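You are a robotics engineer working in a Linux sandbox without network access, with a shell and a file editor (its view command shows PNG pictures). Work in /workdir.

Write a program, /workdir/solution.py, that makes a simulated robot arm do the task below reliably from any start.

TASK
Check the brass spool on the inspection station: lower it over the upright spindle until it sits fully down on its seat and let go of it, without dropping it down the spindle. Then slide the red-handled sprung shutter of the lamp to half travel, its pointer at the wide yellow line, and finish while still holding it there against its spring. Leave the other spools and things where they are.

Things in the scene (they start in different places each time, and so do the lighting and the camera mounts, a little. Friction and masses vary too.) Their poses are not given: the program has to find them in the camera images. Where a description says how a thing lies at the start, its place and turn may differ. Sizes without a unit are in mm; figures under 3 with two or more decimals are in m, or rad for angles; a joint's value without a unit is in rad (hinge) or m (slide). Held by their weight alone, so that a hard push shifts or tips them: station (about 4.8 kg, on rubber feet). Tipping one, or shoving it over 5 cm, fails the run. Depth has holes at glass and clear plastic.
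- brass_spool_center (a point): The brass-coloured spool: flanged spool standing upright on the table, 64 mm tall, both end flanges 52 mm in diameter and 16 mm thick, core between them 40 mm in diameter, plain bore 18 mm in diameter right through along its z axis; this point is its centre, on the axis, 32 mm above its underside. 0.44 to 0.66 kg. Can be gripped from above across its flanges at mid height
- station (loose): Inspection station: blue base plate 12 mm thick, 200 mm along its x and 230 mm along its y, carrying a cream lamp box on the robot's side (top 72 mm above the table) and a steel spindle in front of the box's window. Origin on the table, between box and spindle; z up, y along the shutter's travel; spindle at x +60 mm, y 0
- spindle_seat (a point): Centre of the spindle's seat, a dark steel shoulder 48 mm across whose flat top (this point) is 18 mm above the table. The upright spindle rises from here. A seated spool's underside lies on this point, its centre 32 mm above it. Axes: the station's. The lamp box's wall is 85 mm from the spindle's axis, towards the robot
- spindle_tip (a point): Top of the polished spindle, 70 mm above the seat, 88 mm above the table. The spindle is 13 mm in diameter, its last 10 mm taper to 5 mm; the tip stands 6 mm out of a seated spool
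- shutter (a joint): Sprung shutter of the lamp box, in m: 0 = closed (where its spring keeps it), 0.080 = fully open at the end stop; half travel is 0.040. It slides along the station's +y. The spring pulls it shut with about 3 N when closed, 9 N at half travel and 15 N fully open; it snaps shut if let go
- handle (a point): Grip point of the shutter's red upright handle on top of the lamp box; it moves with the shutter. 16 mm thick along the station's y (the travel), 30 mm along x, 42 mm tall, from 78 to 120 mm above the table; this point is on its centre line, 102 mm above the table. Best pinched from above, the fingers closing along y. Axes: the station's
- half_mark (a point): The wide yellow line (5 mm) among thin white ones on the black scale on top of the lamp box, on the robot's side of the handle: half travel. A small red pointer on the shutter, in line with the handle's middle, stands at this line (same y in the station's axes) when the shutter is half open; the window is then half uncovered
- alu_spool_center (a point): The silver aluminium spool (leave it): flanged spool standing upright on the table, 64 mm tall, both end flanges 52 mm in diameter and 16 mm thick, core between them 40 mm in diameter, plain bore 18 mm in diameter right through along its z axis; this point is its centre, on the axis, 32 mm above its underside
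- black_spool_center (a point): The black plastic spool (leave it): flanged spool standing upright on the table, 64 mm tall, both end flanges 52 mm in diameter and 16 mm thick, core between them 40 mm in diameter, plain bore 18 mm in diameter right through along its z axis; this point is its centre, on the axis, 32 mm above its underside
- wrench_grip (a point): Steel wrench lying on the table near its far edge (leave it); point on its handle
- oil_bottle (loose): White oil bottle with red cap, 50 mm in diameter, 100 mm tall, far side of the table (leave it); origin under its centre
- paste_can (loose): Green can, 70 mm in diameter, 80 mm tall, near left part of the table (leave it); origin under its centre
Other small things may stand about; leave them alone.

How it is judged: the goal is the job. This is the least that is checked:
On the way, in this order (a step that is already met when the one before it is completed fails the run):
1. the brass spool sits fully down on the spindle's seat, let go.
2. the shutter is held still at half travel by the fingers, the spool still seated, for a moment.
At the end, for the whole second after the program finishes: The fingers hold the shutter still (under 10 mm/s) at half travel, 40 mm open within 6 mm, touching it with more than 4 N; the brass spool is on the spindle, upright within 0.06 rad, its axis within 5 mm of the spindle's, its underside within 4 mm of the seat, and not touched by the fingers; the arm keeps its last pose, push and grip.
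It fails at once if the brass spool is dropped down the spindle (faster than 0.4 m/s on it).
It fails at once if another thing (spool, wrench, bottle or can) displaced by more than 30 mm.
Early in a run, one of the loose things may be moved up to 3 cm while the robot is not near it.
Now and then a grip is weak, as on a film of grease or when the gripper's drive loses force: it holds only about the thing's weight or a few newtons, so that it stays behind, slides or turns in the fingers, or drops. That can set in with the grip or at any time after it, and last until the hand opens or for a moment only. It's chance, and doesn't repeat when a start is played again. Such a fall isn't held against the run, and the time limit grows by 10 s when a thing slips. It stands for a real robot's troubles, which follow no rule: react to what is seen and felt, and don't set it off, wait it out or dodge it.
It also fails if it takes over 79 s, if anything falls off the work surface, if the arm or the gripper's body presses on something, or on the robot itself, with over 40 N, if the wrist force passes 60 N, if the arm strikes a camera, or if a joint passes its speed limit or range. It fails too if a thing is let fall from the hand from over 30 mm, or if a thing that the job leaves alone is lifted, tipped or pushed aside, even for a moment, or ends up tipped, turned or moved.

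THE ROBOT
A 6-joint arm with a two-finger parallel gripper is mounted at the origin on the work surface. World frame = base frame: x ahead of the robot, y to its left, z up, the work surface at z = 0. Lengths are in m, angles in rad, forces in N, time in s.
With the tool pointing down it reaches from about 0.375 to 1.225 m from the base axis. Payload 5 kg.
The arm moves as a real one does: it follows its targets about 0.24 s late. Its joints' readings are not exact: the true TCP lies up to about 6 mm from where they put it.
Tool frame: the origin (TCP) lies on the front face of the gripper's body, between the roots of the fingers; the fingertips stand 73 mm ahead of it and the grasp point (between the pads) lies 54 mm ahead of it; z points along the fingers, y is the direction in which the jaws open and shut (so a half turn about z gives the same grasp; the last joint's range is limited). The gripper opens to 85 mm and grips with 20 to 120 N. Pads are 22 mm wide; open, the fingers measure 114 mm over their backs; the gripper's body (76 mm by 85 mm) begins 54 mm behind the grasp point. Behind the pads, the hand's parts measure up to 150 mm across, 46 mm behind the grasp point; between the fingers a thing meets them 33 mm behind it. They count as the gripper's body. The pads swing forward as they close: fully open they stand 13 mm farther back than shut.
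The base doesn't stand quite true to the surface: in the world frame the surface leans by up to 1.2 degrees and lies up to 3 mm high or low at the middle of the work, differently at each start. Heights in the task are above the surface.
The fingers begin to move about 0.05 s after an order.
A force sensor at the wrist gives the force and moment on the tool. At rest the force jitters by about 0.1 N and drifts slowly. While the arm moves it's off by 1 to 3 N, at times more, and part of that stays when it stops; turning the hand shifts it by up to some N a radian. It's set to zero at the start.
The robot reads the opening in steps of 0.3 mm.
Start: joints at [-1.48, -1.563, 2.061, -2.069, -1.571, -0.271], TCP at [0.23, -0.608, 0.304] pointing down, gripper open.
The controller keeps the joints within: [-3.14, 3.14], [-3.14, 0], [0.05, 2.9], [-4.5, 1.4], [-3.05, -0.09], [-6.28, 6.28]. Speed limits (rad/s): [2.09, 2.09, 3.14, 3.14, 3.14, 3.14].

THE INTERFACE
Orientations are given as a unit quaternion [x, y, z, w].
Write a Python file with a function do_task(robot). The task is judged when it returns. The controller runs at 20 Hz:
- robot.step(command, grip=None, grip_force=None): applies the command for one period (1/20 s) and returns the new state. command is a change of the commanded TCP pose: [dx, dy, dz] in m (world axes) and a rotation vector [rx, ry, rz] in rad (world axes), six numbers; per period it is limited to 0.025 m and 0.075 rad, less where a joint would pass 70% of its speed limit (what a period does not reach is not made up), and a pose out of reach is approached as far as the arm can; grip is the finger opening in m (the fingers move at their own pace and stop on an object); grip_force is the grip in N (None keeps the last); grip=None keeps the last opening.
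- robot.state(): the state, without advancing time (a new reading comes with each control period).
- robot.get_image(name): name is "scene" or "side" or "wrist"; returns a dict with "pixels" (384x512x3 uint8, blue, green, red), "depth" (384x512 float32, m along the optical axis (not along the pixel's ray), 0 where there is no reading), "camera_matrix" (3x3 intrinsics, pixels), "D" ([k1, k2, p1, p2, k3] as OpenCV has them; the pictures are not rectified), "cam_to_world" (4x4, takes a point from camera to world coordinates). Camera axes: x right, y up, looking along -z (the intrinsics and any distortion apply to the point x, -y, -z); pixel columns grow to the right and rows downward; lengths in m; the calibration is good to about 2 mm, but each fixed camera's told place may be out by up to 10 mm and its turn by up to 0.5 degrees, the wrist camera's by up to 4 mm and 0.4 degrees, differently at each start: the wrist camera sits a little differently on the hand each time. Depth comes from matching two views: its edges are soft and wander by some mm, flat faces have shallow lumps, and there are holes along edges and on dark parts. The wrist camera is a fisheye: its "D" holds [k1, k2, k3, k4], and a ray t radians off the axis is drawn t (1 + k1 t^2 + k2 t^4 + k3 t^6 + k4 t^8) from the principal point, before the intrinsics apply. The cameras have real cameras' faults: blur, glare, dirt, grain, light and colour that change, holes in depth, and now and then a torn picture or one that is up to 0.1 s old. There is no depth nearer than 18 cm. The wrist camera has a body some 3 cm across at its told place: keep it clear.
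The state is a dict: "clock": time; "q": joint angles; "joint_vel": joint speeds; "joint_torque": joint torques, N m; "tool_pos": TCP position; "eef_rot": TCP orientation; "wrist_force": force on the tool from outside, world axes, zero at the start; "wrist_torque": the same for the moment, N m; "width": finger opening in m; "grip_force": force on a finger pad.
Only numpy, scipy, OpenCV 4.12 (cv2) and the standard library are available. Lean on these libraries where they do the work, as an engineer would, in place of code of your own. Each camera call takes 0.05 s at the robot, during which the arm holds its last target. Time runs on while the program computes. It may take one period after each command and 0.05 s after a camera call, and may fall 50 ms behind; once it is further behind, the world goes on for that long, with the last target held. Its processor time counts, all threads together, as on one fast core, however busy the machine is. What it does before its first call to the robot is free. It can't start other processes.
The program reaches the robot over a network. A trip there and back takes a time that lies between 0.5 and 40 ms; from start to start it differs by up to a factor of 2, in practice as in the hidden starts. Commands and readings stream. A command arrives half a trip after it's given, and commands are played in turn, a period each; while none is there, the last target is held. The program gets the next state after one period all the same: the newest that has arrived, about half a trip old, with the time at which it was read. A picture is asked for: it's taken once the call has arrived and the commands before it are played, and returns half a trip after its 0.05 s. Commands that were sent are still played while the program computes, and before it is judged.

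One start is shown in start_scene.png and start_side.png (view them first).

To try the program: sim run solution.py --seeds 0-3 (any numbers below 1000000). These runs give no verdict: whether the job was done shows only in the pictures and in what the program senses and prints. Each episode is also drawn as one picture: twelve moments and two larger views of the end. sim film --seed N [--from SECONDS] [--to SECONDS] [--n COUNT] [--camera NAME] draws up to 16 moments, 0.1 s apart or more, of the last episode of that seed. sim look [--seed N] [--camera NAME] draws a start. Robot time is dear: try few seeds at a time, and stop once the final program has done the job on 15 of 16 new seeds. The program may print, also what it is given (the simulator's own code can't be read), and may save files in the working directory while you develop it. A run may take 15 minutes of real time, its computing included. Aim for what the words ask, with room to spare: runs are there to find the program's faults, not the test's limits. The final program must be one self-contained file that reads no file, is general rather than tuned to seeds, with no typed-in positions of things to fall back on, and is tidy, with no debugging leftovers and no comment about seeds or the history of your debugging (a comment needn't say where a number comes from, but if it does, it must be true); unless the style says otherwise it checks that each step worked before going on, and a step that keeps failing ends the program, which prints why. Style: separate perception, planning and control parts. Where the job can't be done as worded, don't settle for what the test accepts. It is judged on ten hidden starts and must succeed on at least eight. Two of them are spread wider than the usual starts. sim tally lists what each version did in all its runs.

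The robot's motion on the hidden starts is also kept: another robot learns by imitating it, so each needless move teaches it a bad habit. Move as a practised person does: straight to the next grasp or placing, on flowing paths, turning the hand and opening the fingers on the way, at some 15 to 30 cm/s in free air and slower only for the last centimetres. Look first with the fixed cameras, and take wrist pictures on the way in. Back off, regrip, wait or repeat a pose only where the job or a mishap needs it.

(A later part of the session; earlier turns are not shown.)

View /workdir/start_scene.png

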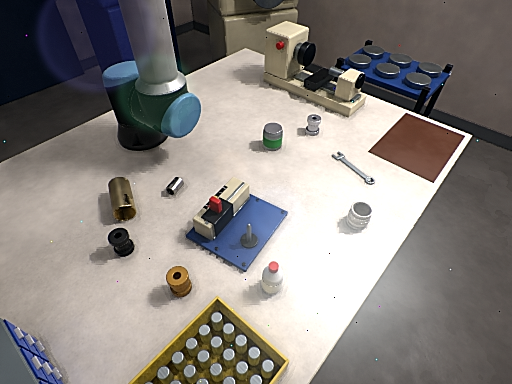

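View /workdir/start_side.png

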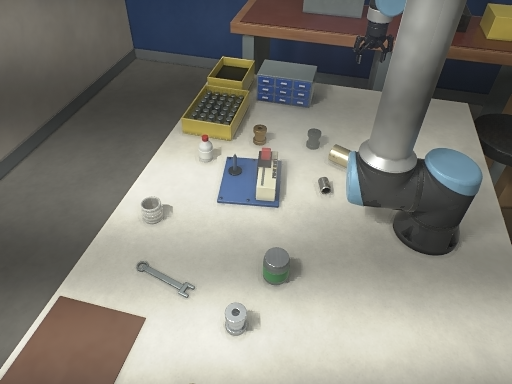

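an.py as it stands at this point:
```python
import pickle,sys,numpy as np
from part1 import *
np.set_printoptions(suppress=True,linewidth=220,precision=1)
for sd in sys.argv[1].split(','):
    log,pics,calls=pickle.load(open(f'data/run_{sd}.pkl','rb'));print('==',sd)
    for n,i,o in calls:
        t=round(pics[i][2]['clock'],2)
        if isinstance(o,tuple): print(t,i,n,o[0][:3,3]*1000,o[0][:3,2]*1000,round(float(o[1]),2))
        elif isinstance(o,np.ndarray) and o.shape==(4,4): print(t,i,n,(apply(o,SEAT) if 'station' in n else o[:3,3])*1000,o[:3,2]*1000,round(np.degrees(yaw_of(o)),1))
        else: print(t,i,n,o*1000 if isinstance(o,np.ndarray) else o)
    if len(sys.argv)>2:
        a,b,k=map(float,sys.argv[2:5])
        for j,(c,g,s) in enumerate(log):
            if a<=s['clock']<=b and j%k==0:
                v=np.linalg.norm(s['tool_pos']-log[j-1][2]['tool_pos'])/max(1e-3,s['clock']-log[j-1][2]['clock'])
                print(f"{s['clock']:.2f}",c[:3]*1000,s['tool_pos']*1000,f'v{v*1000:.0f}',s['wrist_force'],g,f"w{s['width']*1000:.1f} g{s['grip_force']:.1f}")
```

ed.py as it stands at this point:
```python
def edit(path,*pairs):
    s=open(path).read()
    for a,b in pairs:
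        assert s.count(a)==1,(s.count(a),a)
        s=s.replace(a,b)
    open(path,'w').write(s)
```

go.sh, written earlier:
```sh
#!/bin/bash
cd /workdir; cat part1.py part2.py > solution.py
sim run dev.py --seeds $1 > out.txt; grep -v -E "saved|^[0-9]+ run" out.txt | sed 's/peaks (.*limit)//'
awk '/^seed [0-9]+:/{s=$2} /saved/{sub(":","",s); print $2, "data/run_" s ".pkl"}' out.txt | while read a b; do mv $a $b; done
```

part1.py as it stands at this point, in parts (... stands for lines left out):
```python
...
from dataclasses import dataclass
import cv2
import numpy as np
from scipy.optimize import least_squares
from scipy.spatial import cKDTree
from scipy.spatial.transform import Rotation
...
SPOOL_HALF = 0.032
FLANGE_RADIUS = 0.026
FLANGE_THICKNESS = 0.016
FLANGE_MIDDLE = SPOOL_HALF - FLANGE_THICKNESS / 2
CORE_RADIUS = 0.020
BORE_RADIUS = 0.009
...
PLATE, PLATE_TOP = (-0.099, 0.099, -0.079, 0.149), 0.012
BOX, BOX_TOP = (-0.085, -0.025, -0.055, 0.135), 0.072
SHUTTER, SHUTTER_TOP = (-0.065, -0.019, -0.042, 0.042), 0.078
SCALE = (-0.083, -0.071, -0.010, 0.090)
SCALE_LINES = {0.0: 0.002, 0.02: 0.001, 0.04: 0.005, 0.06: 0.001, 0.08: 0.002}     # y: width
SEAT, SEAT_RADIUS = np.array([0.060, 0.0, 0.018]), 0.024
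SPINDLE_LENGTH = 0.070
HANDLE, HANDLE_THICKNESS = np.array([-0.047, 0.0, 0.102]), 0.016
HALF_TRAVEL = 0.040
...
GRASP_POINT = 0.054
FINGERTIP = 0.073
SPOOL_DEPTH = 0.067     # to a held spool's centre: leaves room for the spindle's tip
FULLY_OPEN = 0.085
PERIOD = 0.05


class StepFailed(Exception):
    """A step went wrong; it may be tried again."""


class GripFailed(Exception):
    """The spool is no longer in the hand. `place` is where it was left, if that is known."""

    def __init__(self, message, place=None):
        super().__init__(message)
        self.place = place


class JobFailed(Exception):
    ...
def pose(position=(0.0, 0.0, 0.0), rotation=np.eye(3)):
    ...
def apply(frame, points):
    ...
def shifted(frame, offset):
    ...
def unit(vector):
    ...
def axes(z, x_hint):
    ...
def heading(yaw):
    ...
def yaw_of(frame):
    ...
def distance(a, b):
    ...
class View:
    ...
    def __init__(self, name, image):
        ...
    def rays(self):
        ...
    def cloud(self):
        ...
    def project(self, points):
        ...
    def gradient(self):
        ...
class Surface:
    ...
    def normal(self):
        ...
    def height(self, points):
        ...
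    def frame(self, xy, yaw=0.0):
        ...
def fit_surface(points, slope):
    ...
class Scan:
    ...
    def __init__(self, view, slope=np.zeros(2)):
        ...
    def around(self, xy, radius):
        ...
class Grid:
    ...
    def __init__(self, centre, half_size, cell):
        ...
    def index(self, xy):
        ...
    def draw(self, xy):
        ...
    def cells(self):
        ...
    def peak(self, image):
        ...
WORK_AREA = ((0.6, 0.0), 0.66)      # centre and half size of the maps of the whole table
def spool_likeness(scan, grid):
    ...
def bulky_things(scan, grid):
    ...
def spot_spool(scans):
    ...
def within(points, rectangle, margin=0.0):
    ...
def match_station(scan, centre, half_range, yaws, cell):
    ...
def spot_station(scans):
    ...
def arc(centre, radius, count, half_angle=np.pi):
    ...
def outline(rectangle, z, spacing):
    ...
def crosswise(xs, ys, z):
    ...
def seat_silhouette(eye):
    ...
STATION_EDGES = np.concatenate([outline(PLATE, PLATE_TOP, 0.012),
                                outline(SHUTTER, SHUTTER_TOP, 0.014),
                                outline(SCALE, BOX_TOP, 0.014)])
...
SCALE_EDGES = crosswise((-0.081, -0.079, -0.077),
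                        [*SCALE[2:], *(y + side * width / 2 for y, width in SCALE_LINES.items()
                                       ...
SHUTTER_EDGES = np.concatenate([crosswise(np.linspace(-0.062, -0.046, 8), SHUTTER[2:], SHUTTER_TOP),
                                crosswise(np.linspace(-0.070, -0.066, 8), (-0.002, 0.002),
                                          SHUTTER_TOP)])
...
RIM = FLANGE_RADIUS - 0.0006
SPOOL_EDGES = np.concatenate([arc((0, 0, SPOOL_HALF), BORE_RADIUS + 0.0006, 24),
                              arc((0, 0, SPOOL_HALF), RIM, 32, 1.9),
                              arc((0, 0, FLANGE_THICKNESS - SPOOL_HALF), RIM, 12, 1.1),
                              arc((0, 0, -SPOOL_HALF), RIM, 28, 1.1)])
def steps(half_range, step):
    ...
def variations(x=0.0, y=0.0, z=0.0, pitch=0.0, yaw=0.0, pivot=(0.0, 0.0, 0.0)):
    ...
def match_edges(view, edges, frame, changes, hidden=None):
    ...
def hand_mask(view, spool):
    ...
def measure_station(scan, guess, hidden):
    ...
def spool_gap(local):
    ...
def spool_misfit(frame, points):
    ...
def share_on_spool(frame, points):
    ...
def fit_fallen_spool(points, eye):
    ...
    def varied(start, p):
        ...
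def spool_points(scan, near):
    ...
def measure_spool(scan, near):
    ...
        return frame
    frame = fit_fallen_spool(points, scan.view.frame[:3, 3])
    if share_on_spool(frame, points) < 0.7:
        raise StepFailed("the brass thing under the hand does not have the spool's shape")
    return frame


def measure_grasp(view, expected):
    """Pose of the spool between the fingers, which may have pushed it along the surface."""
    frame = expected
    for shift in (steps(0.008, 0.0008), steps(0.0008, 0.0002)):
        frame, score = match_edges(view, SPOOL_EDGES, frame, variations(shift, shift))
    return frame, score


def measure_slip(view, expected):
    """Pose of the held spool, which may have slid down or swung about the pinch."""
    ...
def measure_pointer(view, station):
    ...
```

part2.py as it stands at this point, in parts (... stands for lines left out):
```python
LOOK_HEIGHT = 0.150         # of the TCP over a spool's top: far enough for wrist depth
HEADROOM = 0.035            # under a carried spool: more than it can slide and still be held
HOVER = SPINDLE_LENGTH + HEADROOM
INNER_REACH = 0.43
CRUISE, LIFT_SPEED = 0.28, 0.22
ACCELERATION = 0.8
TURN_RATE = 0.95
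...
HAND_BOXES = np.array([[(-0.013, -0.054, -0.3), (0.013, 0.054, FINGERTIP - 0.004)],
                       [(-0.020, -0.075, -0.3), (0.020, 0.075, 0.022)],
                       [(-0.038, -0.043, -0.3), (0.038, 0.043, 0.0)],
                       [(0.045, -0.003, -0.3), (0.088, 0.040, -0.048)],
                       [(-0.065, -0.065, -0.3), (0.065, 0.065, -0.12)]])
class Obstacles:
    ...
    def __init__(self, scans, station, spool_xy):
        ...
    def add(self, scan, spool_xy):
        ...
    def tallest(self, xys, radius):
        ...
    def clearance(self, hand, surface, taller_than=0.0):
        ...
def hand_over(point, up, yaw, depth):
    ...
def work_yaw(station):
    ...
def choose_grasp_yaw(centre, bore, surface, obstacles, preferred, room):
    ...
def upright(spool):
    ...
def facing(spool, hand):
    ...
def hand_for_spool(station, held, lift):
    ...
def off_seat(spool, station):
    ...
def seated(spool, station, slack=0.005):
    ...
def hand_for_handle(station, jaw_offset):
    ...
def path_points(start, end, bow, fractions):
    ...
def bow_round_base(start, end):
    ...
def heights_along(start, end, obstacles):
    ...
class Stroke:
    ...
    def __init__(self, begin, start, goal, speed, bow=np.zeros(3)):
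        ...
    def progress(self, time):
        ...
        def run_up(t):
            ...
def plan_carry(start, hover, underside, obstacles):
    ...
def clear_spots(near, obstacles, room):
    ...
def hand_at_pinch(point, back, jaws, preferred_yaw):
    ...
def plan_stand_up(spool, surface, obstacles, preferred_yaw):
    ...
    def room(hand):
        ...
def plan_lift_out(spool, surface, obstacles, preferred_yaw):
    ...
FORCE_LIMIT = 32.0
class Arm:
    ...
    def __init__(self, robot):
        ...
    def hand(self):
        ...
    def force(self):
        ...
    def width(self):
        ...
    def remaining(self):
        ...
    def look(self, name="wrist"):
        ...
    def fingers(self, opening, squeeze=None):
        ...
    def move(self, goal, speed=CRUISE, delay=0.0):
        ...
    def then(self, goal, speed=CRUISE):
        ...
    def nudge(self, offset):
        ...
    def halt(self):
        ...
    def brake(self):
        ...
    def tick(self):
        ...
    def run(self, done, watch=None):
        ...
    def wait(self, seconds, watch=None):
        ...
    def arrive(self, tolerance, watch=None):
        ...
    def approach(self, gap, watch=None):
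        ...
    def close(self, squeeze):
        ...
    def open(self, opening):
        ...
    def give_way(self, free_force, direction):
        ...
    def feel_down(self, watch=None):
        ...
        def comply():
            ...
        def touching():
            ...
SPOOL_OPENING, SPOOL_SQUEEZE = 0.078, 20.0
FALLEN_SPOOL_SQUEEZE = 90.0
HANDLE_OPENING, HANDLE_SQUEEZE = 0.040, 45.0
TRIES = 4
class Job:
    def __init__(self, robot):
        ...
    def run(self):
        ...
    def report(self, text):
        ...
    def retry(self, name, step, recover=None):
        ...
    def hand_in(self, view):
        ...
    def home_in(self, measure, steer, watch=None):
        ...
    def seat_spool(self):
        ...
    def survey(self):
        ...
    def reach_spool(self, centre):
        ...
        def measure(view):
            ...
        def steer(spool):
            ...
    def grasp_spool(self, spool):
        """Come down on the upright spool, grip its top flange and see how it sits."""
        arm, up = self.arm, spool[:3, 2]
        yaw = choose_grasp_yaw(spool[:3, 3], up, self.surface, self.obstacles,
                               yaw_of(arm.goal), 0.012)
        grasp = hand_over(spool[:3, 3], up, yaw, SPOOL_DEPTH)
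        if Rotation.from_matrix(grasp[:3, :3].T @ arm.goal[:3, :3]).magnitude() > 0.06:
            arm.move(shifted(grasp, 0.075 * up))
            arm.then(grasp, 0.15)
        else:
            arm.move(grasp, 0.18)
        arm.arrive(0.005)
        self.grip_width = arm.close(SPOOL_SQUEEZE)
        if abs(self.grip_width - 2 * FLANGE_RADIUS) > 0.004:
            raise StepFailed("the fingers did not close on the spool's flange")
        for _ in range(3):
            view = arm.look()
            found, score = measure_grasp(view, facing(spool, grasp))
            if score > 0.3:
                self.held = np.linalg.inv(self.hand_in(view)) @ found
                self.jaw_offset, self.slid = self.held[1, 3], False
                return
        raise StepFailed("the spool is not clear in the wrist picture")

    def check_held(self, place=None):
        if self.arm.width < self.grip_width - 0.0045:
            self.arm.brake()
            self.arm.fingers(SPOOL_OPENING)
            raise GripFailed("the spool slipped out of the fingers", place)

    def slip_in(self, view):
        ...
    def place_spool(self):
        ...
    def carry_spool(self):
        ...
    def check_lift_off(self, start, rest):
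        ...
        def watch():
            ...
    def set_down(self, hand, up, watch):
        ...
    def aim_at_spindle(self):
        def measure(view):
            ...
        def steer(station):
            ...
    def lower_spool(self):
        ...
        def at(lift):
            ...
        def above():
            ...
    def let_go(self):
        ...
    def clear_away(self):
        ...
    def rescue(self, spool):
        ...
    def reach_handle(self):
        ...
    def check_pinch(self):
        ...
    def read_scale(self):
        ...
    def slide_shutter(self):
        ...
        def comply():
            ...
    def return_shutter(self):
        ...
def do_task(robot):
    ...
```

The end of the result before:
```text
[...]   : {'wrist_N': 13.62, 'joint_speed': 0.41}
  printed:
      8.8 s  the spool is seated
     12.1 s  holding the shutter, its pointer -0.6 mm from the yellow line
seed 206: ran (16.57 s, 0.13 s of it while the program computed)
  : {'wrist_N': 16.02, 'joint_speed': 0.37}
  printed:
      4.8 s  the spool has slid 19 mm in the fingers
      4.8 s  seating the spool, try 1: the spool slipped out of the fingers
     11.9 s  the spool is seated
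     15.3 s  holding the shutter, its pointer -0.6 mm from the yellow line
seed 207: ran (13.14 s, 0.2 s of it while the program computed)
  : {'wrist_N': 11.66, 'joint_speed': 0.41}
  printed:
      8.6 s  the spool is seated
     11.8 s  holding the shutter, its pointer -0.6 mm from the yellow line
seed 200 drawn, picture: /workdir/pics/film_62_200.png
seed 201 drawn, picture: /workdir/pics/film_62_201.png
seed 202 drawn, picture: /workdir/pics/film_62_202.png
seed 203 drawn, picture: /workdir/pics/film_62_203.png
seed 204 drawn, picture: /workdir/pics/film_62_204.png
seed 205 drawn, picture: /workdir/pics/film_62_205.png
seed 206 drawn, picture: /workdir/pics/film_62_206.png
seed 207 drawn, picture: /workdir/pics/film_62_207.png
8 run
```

```bash
cd /workdir; sim film --seed 201 --from 3.6 --to 4.7 --n 12 --camera wrist; cp pics/film_62_201.png keep201.png; ./go.sh 201-201; python3 an.py 201 3.8 4.6 1
```

View /workdir/pics/part_4_201.png

```text
picture: /workdir/pics/part_4_201.png
seed 201: ran (17.5 s, 0.18 s of it while the program computed)
  : {'wrist_N': 17.16, 'joint_speed': 0.43}
  printed:
      4.2 s  seating the spool, try 1: the fingers did not close on the spool's flange
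     12.4 s  the spool is seated
     15.7 s  holding the shutter, its pointer -0.2 mm from the yellow line
seed 201 drawn, picture: /workdir/pics/film_63_201.png
== 201
0.17 2 spot_station [687.8 -67.1  14.9] [ -8.7 -14.5 999.9] 3.0
0.17 2 spot_spool [ 423.1 -231.9   64. ]
0.17 2 choose_grasp_yaw 3.193718678114795
2.62 3 measure_spool [ 418.6 -243.    25.3] [-18.6 -19.7 999.6] -176.3
2.83 4 measure_spool [ 418.2 -242.8   25.1] [-18.5 -19.8 999.6] 162.4
2.83 4 choose_grasp_yaw -3.0898350686599643
5.64 6 spot_spool [ 399.5 -234.8   64.5]
5.64 6 choose_grasp_yaw 3.193718678114795
6.3 7 measure_spool [ 395.5 -244.8   24.7] [-18.8 -19.8 999.6] 156.5
6.51 8 measure_spool [ 395.5 -245.    24.7] [-18.9 -19.5 999.6] 157.1
6.51 8 choose_grasp_yaw -3.0898332434286093
7.92 9 measure_grasp [ 394.6 -246.7   24.6] [-18.9 -19.5 999.6] 0.63
8.38 10 measure_slip [ 393.9 -246.    30.6] [-17.3 -21.6 999.6] 0.6
9.84 11 measure_slip [659.6 -87.1 182.4] [-28.8 -16.5 999.4] 0.57
9.84 11 measure_station [684.  -72.4  16.3] [-15.8 -23.7 999.6] 2.1
10.06 12 measure_slip [680.7 -73.3 182.3] [-28.2 -16.  999.5] 0.58
10.06 12 measure_station [682.3 -73.5  16.1] [-15.9 -24.  999.6] 1.9
12.42 13 measure_grasp [682.  -74.4  48.6] [-15.5 -24.2 999.6] 0.68
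14.12 14 measure_pointer -0.038200000000000005
15.29 15 measure_pointer -0.00019999999999997103
3.83 [0. 0. 0.] [ 417.  -244.3   95.3] v31 [ 0.4 -0.  -0.4] 0.0 w78.0 g0.0
3.88 [0. 0. 0.] [ 417.  -244.2   94.1] v23 [-0.   0.  -0.4] 0.0 w73.6 g0.0
3.92 [0. 0. 0.] [ 417.  -244.2   93.4] v15 [1.9 5.4 4.6] 0.0 w66.6 g2.5
3.98 [0. 0. 0.] [ 417.  -244.2   92.9] v10 [1.1 2.8 2.4] 0.0 w59.3 g1.3
4.03 [0. 0. 0.] [ 417.  -244.1   92.6] v5 [0.9 1.5 2. ] 0.0 w51.8 g0.8
4.08 [0. 0. 0.] [ 417.  -244.1   92.4] v5 [0.7 1.1 1.2] 0.0 w44.3 g0.6
4.12 [0. 0. 0.] [ 417.1 -244.3   92.4] v4 [-1.7  2.1  9. ] 0.0 w40.7 g15.6
4.17 [0. 0. 0.] [ 417.2 -244.4   92.5] v2 [-1.9  2.1  9.8] 0.0 w40.7 g15.6
4.22 [0. 0. 0.] [ 417.2 -244.4   92.4] v1 [-2.2  2.7 10.8] 0.0 w40.7 g15.5
4.28 [0.  0.  0.5] [ 417.2 -244.4   92.5] v2 [-1.9  2.9 11.4] 0.078 w40.7 g15.5
4.33 [0. 0. 0.] [ 417.1 -244.3   92.3] v5 [0.1 0.2 0.2] 0.078 w45.3 g0.0
4.38 [0. 0. 0.] [ 417.  -244.2   92.2] v3 [0.1 0.1 0.1] 0.078 w52.6 g0.0
4.42 [0.  0.  0.2] [ 417.  -244.2   92.3] v2 [0.2 0.4 0.3] 0.078 w60.1 g0.0
4.47 [0.  0.  1.6] [ 417.  -244.2   92.4] v2 [-0.   0.3  0.2] 0.078 w67.1 g0.0
4.53 [0. 0. 4.] [ 417.  -244.2   92.5] v2 [ 0.1  0.1 -0.2] 0.078 w74.1 g0.0
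4.58 [0. 0. 7.] [ 417.  -244.1   92.9] v8 [ 0.2  0.2 -0.1] 0.078 w78.0 g0.0
```

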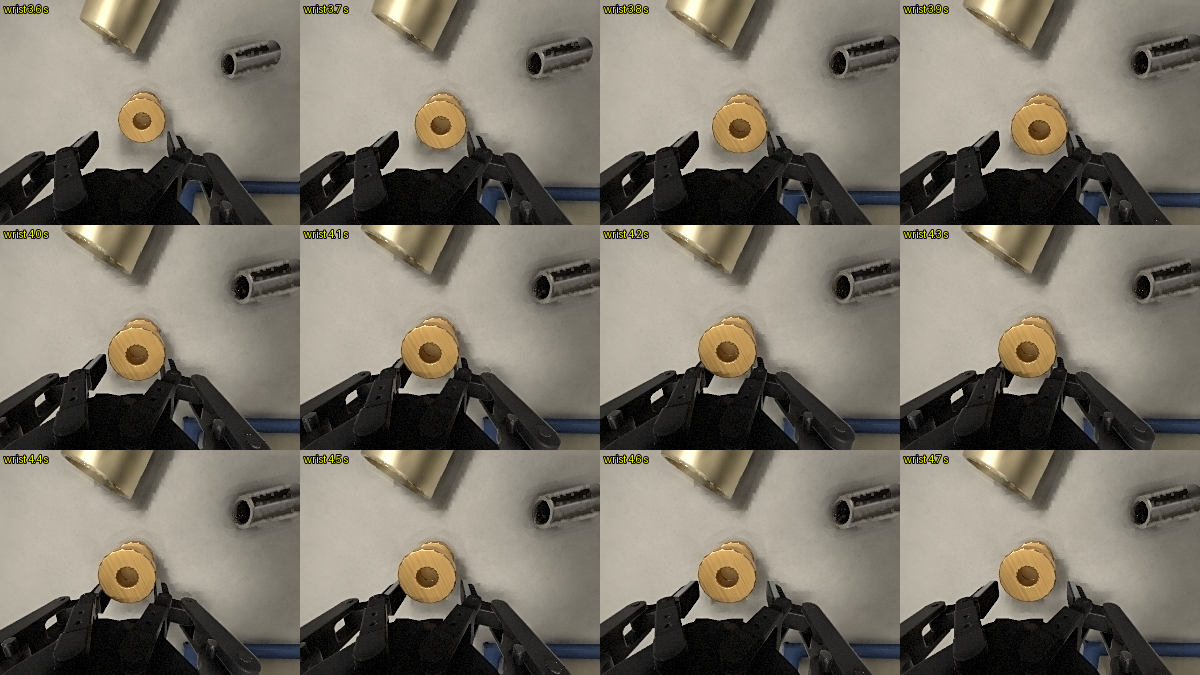

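```bash
cd /workdir; sim film --seed 201 --from 2.5 --to 3.6 --n 12 --camera scene; sim film --seed 201 --from 2.5 --to 3.6 --n 12 --camera wrist;  python3 an.py 201 2.4 3.8 1 | tail -27; ls -t pics | head -2
```

View /workdir/pics/part_6_201.png

```text
picture: /workdir/pics/part_5_201.png
picture: /workdir/pics/part_6_201.png
15.29 15 measure_pointer -0.00019999999999997103
2.40 [ 3.7  7.2 -1.9] [ 396.1 -286.1  219.5] v216 [ 0.6 -0.7  0.5] 0.078 w78.0 g0.0
2.45 [ 2.5  4.9 -1.3] [ 400.8 -276.8  217. ] v215 [ 0.6 -0.   1.1] 0.078 w78.0 g0.0
2.50 [ 1.3  2.5 -0.7] [ 405.4 -267.8  214.6] v206 [0.1 0.1 0.1] 0.078 w78.0 g0.0
2.55 [ 0.4  0.7 -0.2] [ 409.4 -259.7  212.5] v186 [ 0.7  1.  -0.7] 0.078 w78.0 g0.0
2.67 [-0.1 -0.2 -0.4] [ 416.1 -245.9  208.9] v135 [-0.2  1.7 -1.1] 0.078 w78.0 g0.0
2.72 [-0.6 -1.3 -2.4] [ 417.8 -242.3  207.9] v81 [-0.4  1.2  0.2] 0.078 w78.0 g0.0
2.77 [-1.3 -2.6 -4.8] [ 418.9 -239.9  207.2] v55 [0.1 0.2 0.2] 0.078 w78.0 g0.0
2.88 [-1.6 -3.1 -6.3] [ 419.9 -238.1  204.6] v31 [0.5 0.2 0.2] 0.078 w78.0 g0.0
2.92 [-1.4 -2.4 -7.2] [ 419.7 -238.3  202.8] v36 [0.2 0.7 0.5] 0.078 w78.0 g0.0
2.98 [-0.7 -1.1 -7.7] [ 419.4 -239.   200.5] v49 [0.3 0.3 0.6] 0.078 w78.0 g0.0
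3.02 [ 0.  -0.  -8.3] [ 418.8 -240.3  197.1] v73 [ 0.3 -0.3  0.9] 0.078 w78.0 g0.0
3.08 [ 0.2  0.2 -9. ] [ 418.1 -241.7  192.6] v96 [0.4 0.4 0.4] 0.078 w78.0 g0.0
3.12 [ 0.2  0.2 -9. ] [ 417.5 -243.   187. ] v116 [-0.1 -0.4  0.5] 0.078 w78.0 g0.0
3.17 [ 0.2  0.2 -9. ] [ 417.1 -244.   180.5] v131 [-0.2 -1.1  1. ] 0.078 w78.0 g0.0
3.23 [ 0.2  0.2 -9. ] [ 416.8 -244.6  173.2] v147 [ 0.9 -0.6  0.2] 0.078 w78.0 g0.0
3.27 [ 0.2  0.2 -9. ] [ 416.7 -245.1  165.4] v157 [ 0.1 -0.3  0.9] 0.078 w78.0 g0.0
3.33 [ 0.2  0.2 -9. ] [ 416.6 -245.3  157.1] v166 [0.3 0.4 0.4] 0.078 w78.0 g0.0
3.38 [ 0.2  0.2 -8.9] [ 416.7 -245.4  148.6] v170 [1.2 0.7 0.5] 0.078 w78.0 g0.0
3.42 [ 0.1  0.1 -7.5] [ 416.8 -245.4  139.9] v174 [0.6 0.5 1. ] 0.078 w78.0 g0.0
3.48 [ 0.1  0.1 -4.8] [ 416.9 -245.3  131.1] v176 [-0.9  0.1 -0. ] 0.078 w78.0 g0.0
3.52 [ 0.   0.  -1.9] [ 417.  -245.2  122.6] v171 [-0.3 -0.1 -0.8] 0.078 w78.0 g0.0
3.58 [ 0.   0.  -0.2] [ 417.  -245.   114.7] v158 [-0.3  0.4 -0.4] 0.078 w78.0 g0.0
3.62 [0. 0. 0.] [ 417.  -244.8  108. ] v133 [-0.1  0.4 -0.7] 0.078 w78.0 g0.0
3.67 [0. 0. 0.] [ 417.  -244.6  103. ] v101 [-0.4  0.6 -0.6] 0.078 w78.0 g0.0
3.73 [0. 0. 0.] [ 417.  -244.4   99.3] v73 [ 0.1 -0.  -0.2] 0.078 w78.0 g0.0
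3.77 [0. 0. 0.] [ 416.9 -244.3   96.8] v50 [-0.3  0.2 -0.2] 0.078 w78.0 g0.0
part_6_201.png
part_5_201.png
```

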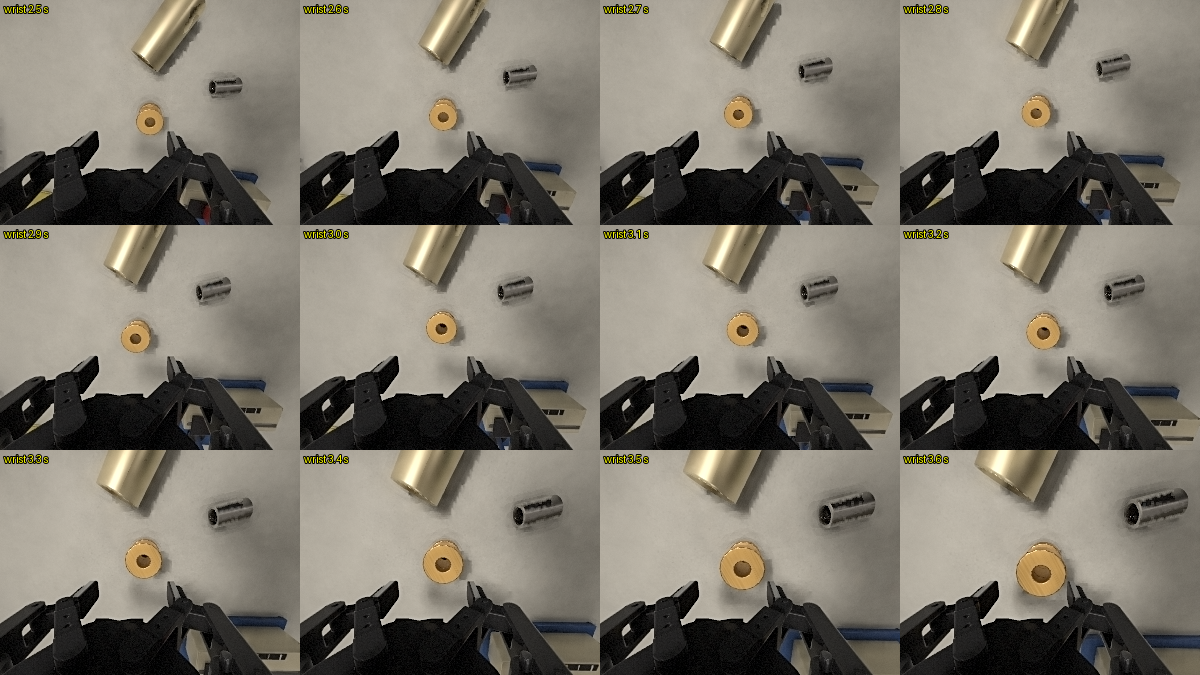

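```bash
cd /workdir; python3 - <<'E'
from ed import edit
edit('part1.py',
('''class GripFailed(Exception):
    """The spool is no longer in the hand. `place` is where it was left, if that is known."""
''','''class SpoolAstray(Exception):
    """The spool is not where it should be. `place` is roughly where it is, if that is known."""
'''),
('''def measure_grasp(view, expected):
    """Pose of the spool between the fingers, which may have pushed it along the surface."""
    frame = expected
    for shift in (steps(0.008, 0.0008), steps(0.0008, 0.0002)):
''','''def track_spool(view, expected, half_range=0.008):
    """Pose of a standing spool, too near for depth, that may have been pushed along the surface."""
    frame, step = expected, max(0.0008, half_range / 20)
    for shift in (steps(half_range, step), steps(step, step / 4)):
'''))
s=open('part2.py').read().replace("GripFailed","SpoolAstray").replace("measure_grasp","track_spool");open('part2.py','w').write(s)
edit('part2.py',
("""            arm.move(grasp, 0.18)
        arm.arrive(0.005)
""","""            arm.move(grasp, 0.16)
        self.check_unmoved(facing(spool, grasp))
        arm.arrive(0.005)
"""),
("    def check_held(",'''    def check_unmoved(self, spool):
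        """Look once more on the way down, while the fingers can still stop above the spool."""
        arm = self.arm
        arm.run(lambda: arm.remaining < 0.075)
        found, score = track_spool(arm.look(), spool, 0.032)
        if score > 0.35 and distance(found, spool) > 0.007:
            arm.brake()
            raise SpoolAstray("the spool has been moved", found[:3, 3])

    def check_held('''))
E
sed -i 's/measure_grasp/track_spool/g' dev.py sh.py; ./go.sh 201-201; python3 an.py 201 2.9 4.2 1 | sed -n '1,14p;22,60p'
```

```text
seed 201: ran (15.12 s, 0.14 s of it while the program computed)
  : {'wrist_N': 14.27, 'joint_speed': 0.43}
  printed:
      3.3 s  seating the spool, try 1: the spool has been moved
     10.0 s  the spool is seated
     13.3 s  holding the shutter, its pointer -0.2 mm from the yellow line
seed 201 drawn, picture: /workdir/pics/film_64_201.png
== 201
0.17 2 spot_station [687.8 -67.1  14.9] [ -8.7 -14.5 999.9] 3.0
0.17 2 spot_spool [ 423.1 -231.9   64. ]
0.17 2 choose_grasp_yaw 3.193718678114795
2.62 3 measure_spool [ 418.4 -242.9   25.3] [-18.6 -19.5 999.6] -175.8
2.83 4 measure_spool [ 418.2 -242.6   25.1] [-19.  -19.8 999.6] 162.5
2.83 4 choose_grasp_yaw -3.089841791604874
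3.34 5 track_spool [ 397.4 -234.5   24.8] [-19.  -19.8 999.6] 0.68
3.34 5 choose_grasp_yaw 3.193718678114795
3.86 6 measure_spool [ 398.3 -234.7   24.9] [-18.8 -20.  999.6] 169.5
4.07 7 measure_spool [ 398.3 -234.8   24.9] [-18.9 -19.7 999.6] 168.6
4.07 7 choose_grasp_yaw -3.0898385604747185
4.58 8 track_spool [ 397.9 -234.8   24.9] [-18.9 -19.7 999.6] 0.68
5.59 9 track_spool [ 397.6 -236.4   24.9] [-18.9 -19.7 999.6] 0.62
12.91 15 measure_pointer -0.0001999999999999641
2.93 [-1.4 -2.4 -7.4] [ 419.7 -238.3  202.9] v35 [0.3 0.6 0.5] 0.078 w78.0 g0.0
2.98 [-0.7 -1.  -7.9] [ 419.4 -239.   200.5] v50 [0.6 0.5 1.5] 0.078 w78.0 g0.0
3.03 [ 0. -0. -8.] [ 418.8 -240.3  197.1] v73 [ 0.2 -0.3  0.3] 0.078 w78.0 g0.0
3.08 [ 0.2  0.2 -8. ] [ 418.  -241.6  192.4] v98 [0.2 0.1 0.9] 0.078 w78.0 g0.0
3.13 [ 0.2  0.2 -8. ] [ 417.4 -242.8  186.8] v116 [-0.2 -0.4  0.4] 0.078 w78.0 g0.0
3.18 [ 0.2  0.2 -8. ] [ 416.9 -243.8  180.4] v129 [ 0.2 -0.5  0.6] 0.078 w78.0 g0.0
3.23 [ 0.2  0.2 -8. ] [ 416.7 -244.4  173.5] v140 [ 0.8 -0.4  0.2] 0.078 w78.0 g0.0
3.28 [ 0.2  0.2 -8. ] [ 416.5 -244.9  166.2] v146 [ 0.5 -0.1  0.9] 0.078 w78.0 g0.0
3.39 [-0.1  0.  24. ] [ 416.4 -245.1  149.8] v151 [ 0.7  0.9 -0.2] 0.078 w78.0 g0.0
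3.44 [-1.1  0.3 15. ] [ 416.3 -245.1  144. ] v117 [ 0.2 -0.2 -2.4] 0.078 w78.0 g0.0
3.49 [-2.4  0.7  4.4] [ 415.9 -244.6  142.7] v28 [-0.1  0.2 -3. ] 0.078 w78.0 g0.0
3.54 [-3.8  1.1  6.9] [ 415.7 -244.5  146.3] v74 [-0.5  0.3 -1.5] 0.078 w78.0 g0.0
3.59 [-4.5  1.3  8.3] [ 415.3 -244.6  152.5] v124 [0.7 0.  0.3] 0.078 w78.0 g0.0
3.64 [-4.4  1.3  8. ] [ 414.2 -244.3  159.3] v139 [-0.2  0.8 -0.1] 0.078 w78.0 g0.0
3.69 [-3.4  1.   6.2] [ 412.2 -243.9  166.6] v151 [ 0.1  0.  -0.1] 0.078 w78.0 g0.0
3.74 [-2.   0.6  3.6] [ 409.4 -243.1  174. ] v159 [ 0.6 -0.5  0.1] 0.078 w78.0 g0.0
3.79 [-0.7  0.2  1.3] [ 406.4 -242.2  181.4] v161 [ 0.2 -0.2  0.8] 0.078 w78.0 g0.0
3.91 [-0.   0.  -0.4] [ 400.  -240.3  195.3] v132 [ 0.1 -0.1  0.5] 0.078 w78.0 g0.0
3.96 [ 0.2  0.  -2.8] [ 398.2 -239.7  199. ] v85 [ 0.7 -0.6  0. ] 0.078 w78.0 g0.0
4.01 [ 0.4  0.1 -5.6] [ 396.8 -239.2  201.5] v58 [-0.   0.3  1. ] 0.078 w78.0 g0.0
4.12 [ 0.4  0.1 -6.8] [ 395.4 -238.7  202.4] v16 [0.2 0.4 0.5] 0.078 w78.0 g0.0
4.17 [ 0.3  0.1 -7.2] [ 395.  -238.4  201.2] v26 [0.2 0.2 0.8] 0.078 w78.0 g0.0
```

```bash
cd /workdir; awk 'length>100{print FNR}' solution.py; grep -n -i -E "seed|debug|open\(" solution.py; md5sum solution.py; sim run solution.py --seeds 300-307 | sed 's/peaks (.*limit)//' | tee v3.txt | grep -v drawn
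```

```text
899:    def open(self, opening):
1151:        arm.open(SPOOL_OPENING)
1194:        arm.open(SPOOL_OPENING)
1207:        arm.open(SPOOL_OPENING)
9cfdefe1f68de81b2de657aa55c68265  solution.py
seed 300: ran (12.87 s, 0.22 s of it while the program computed)
  : {'wrist_N': 15.45, 'joint_speed': 0.4}
  printed:
      8.3 s  the spool is seated
     11.6 s  holding the shutter, its pointer -0.6 mm from the yellow line
seed 301: ran (14.42 s, 0.2 s of it while the program computed)
  : {'wrist_N': 10.5, 'joint_speed': 0.42}
  printed:
      3.2 s  seating the spool, try 1: the spool has been moved
      9.8 s  the spool is seated
     13.1 s  holding the shutter, its pointer -0.2 mm from the yellow line
seed 302: ran (15.6 s, 0.2 s of it while the program computed)
  : {'wrist_N': 12.49, 'joint_speed': 0.37}
  printed:
     11.0 s  the spool is seated
     14.3 s  holding the shutter, its pointer -0.2 mm from the yellow line
seed 303: ran (14.57 s, 0.19 s of it while the program computed)
  : {'wrist_N': 12.29, 'joint_speed': 0.38}
  printed:
      9.9 s  the spool is seated
     13.3 s  holding the shutter, its pointer -0.4 mm from the yellow line
seed 304: ran (16.42 s, 0.13 s of it while the program computed)
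  : {'wrist_N': 15.34, 'joint_speed': 0.39}
  printed:
      8.0 s  the spool has slid 3 mm in the fingers
     11.8 s  the spool is seated
     15.1 s  holding the shutter, its pointer -0.2 mm from the yellow line
seed 305: ran (15.58 s, 0.13 s of it while the program computed)
  : {'wrist_N': 11.18, 'joint_speed': 0.37}
  printed:
     11.1 s  the spool is seated
     14.3 s  holding the shutter, its pointer -0.8 mm from the yellow line
seed 306: ran (12.65 s, 0.14 s of it while the program computed)
  : {'wrist_N': 16.54, 'joint_speed': 0.42}
  printed:
      8.1 s  the spool is seated
     11.3 s  holding the shutter, its pointer -0.4 mm from the yellow line
seed 307: ran (15.17 s, 0.18 s of it while the program computed)
  : {'wrist_N': 12.32, 'joint_speed': 0.34}
  printed:
     10.6 s  the spool is seated
     13.9 s  holding the shutter, its pointer -0.8 mm from the yellow line
8 run
```

```bash
cd /workdir; sim film --seed 301 --from 2.3 --to 3.4 --n 12 --camera wrist; sim run solution.py --seeds 308-315 | sed 's/peaks (.*limit)//' | tee v4.txt | grep -v drawn
python3 - <<'E'
import re,cv2,numpy as np
fs=re.findall(r'seed (\d+) drawn, picture: (\S+)',open('v3.txt').read()+open('v4.txt').read())
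ims=[]
for s,f in fs:
    a=cv2.imread(f)[675:];a=np.hstack([a[130:370,150:420],a[90:330,720:1010]]);cv2.putText(a,s,(5,20),0,.7,(0,255,0),2);ims.append(a)
cv2.imwrite('m.png',np.vstack([np.hstack(ims[i:i+4]) for i in range(0,16,4)]))
E
```

View /workdir/m.png

View /workdir/pics/part_7_301.png

```text
picture: /workdir/pics/part_7_301.png
seed 308: ran (14.14 s, 0.2 s of it while the program computed)
  : {'wrist_N': 13.22, 'joint_speed': 0.38}
  printed:
      9.5 s  the spool is seated
     12.8 s  holding the shutter, its pointer -0.6 mm from the yellow line
seed 309: ran (16.44 s, 0.2 s of it while the program computed)
  : {'wrist_N': 11.11, 'joint_speed': 0.36}
  printed:
     11.9 s  the spool is seated
     15.1 s  holding the shutter, its pointer -0.2 mm from the yellow line
seed 310: ran (17.77 s, 0.19 s of it while the program computed)
  : {'wrist_N': 12.66, 'joint_speed': 0.39}
  printed:
      6.2 s  the spool has slid 17 mm in the fingers
      6.3 s  seating the spool, try 1: the spool slipped out of the fingers
     13.2 s  the spool is seated
     16.5 s  holding the shutter, its pointer -0.2 mm from the yellow line
seed 311: ran (13.78 s, 0.2 s of it while the program computed)
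  : {'wrist_N': 16.92, 'joint_speed': 0.41}
  printed:
      9.2 s  the spool is seated
     12.5 s  holding the shutter, its pointer -0.4 mm from the yellow line
seed 312: ran (15.08 s, 0.14 s of it while the program computed)
  : {'wrist_N': 12.08, 'joint_speed': 0.4}
  printed:
     10.6 s  the spool is seated
     13.8 s  holding the shutter, its pointer -0.2 mm from the yellow line
seed 313: ran (13.28 s, 0.15 s of it while the program computed)
  : {'wrist_N': 11.71, 'joint_speed': 0.4}
  printed:
      8.7 s  the spool is seated
     12.0 s  holding the shutter, its pointer -0.6 mm from the yellow line
seed 314: ran (15.62 s, 0.19 s of it while the program computed)
  : {'wrist_N': 11.7, 'joint_speed': 0.44}
  printed:
      4.9 s  the spool has slid 15 mm in the fingers
      5.0 s  seating the spool, try 1: the spool slipped out of the fingers
     11.1 s  the spool is seated
     14.3 s  holding the shutter, its pointer -0.4 mm from the yellow line
seed 315: ran (13.52 s, 0.13 s of it while the program computed)
  : {'wrist_N': 13.05, 'joint_speed': 0.46}
  printed:
      8.9 s  the spool is seated
     12.2 s  holding the shutter, its pointer -0.2 mm from the yellow line
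8 run
```

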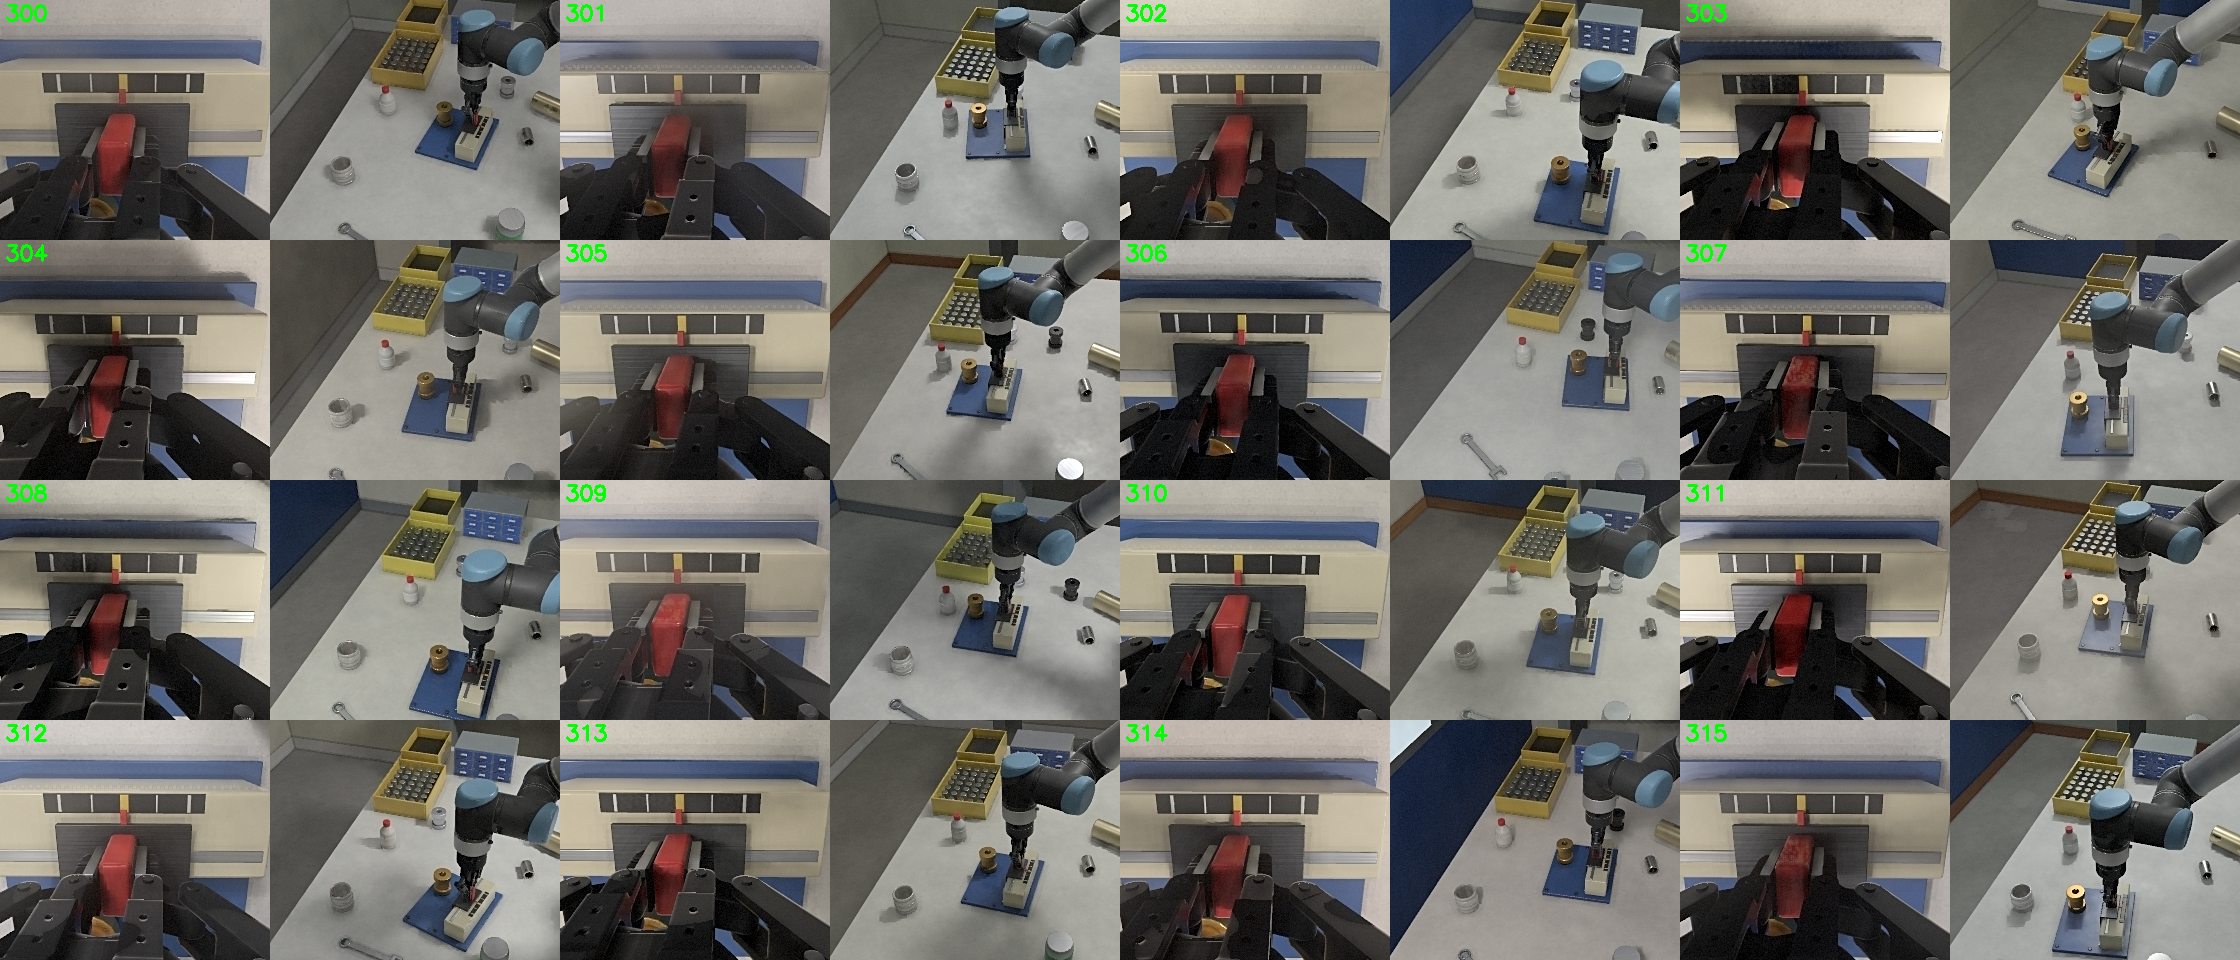

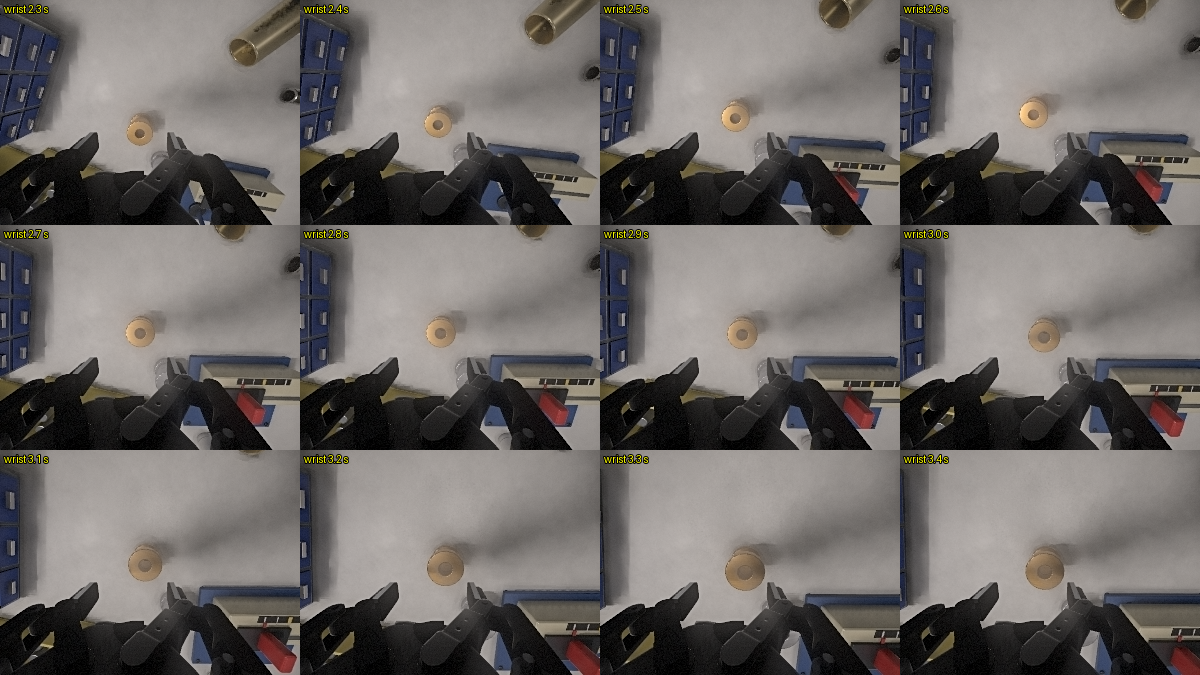

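```bash
cd /workdir; rm -rf __pycache__ data probe*.py t[0-9].py v*.py v*.txt m*.png keep201.png an.py sh.py ov.py ed.py mk.py go.sh dev.py coarse.py part1.py part2.py out.txt log0.txt; md5sum solution.py; ls; sim tally | tail -25
```

```text
9cfdefe1f68de81b2de657aa55c68265  solution.py
pics
solution.py
start_scene.png
start_side.png
version 1, probe0.py: 1 runs, on seeds 1; peak wrist force 0 N, highest fall 0 mm, largest shift of a thing to be left alone 0 mm
version 2, probe0.py: 12 runs, on seeds 0-11; peak wrist force 0 N, highest fall 0 mm, largest shift of a thing to be left alone 0 mm
version 3, probe1.py: 1 runs, on seeds 0; peak wrist force 34 N, highest fall 0 mm, largest shift of a thing to be left alone 0 mm
version 4, dev.py: 7 runs, on seeds 0-6; peak wrist force 64 N, highest fall 0 mm, largest shift of a thing to be left alone 0 mm
version 5, probe2.py: 2 runs, on seeds 4-5; peak wrist force 44 N, highest fall 0 mm, largest shift of a thing to be left alone 0 mm
version 6, dev.py: 24 runs, on seeds 1-11,104,201; peak wrist force 49 N, highest fall 71 mm, largest shift of a thing to be left alone 0 mm
version 7, solution.py: 8 runs, on seeds 100-107; peak wrist force 16 N, highest fall 0 mm, largest shift of a thing to be left alone 0 mm
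version 8, solution.py: 8 runs, on seeds 200-207; peak wrist force 17 N, highest fall 0 mm, largest shift of a thing to be left alone 0 mm
version 9, dev.py: 1 runs, on seeds 201; peak wrist force 14 N, highest fall 0 mm, largest shift of a thing to be left alone 0 mm
version 10, solution.py as it stands: 16 runs, on seeds 300-315; peak wrist force 17 N, highest fall 0 mm, largest shift of a thing to be left alone 0 mm
```

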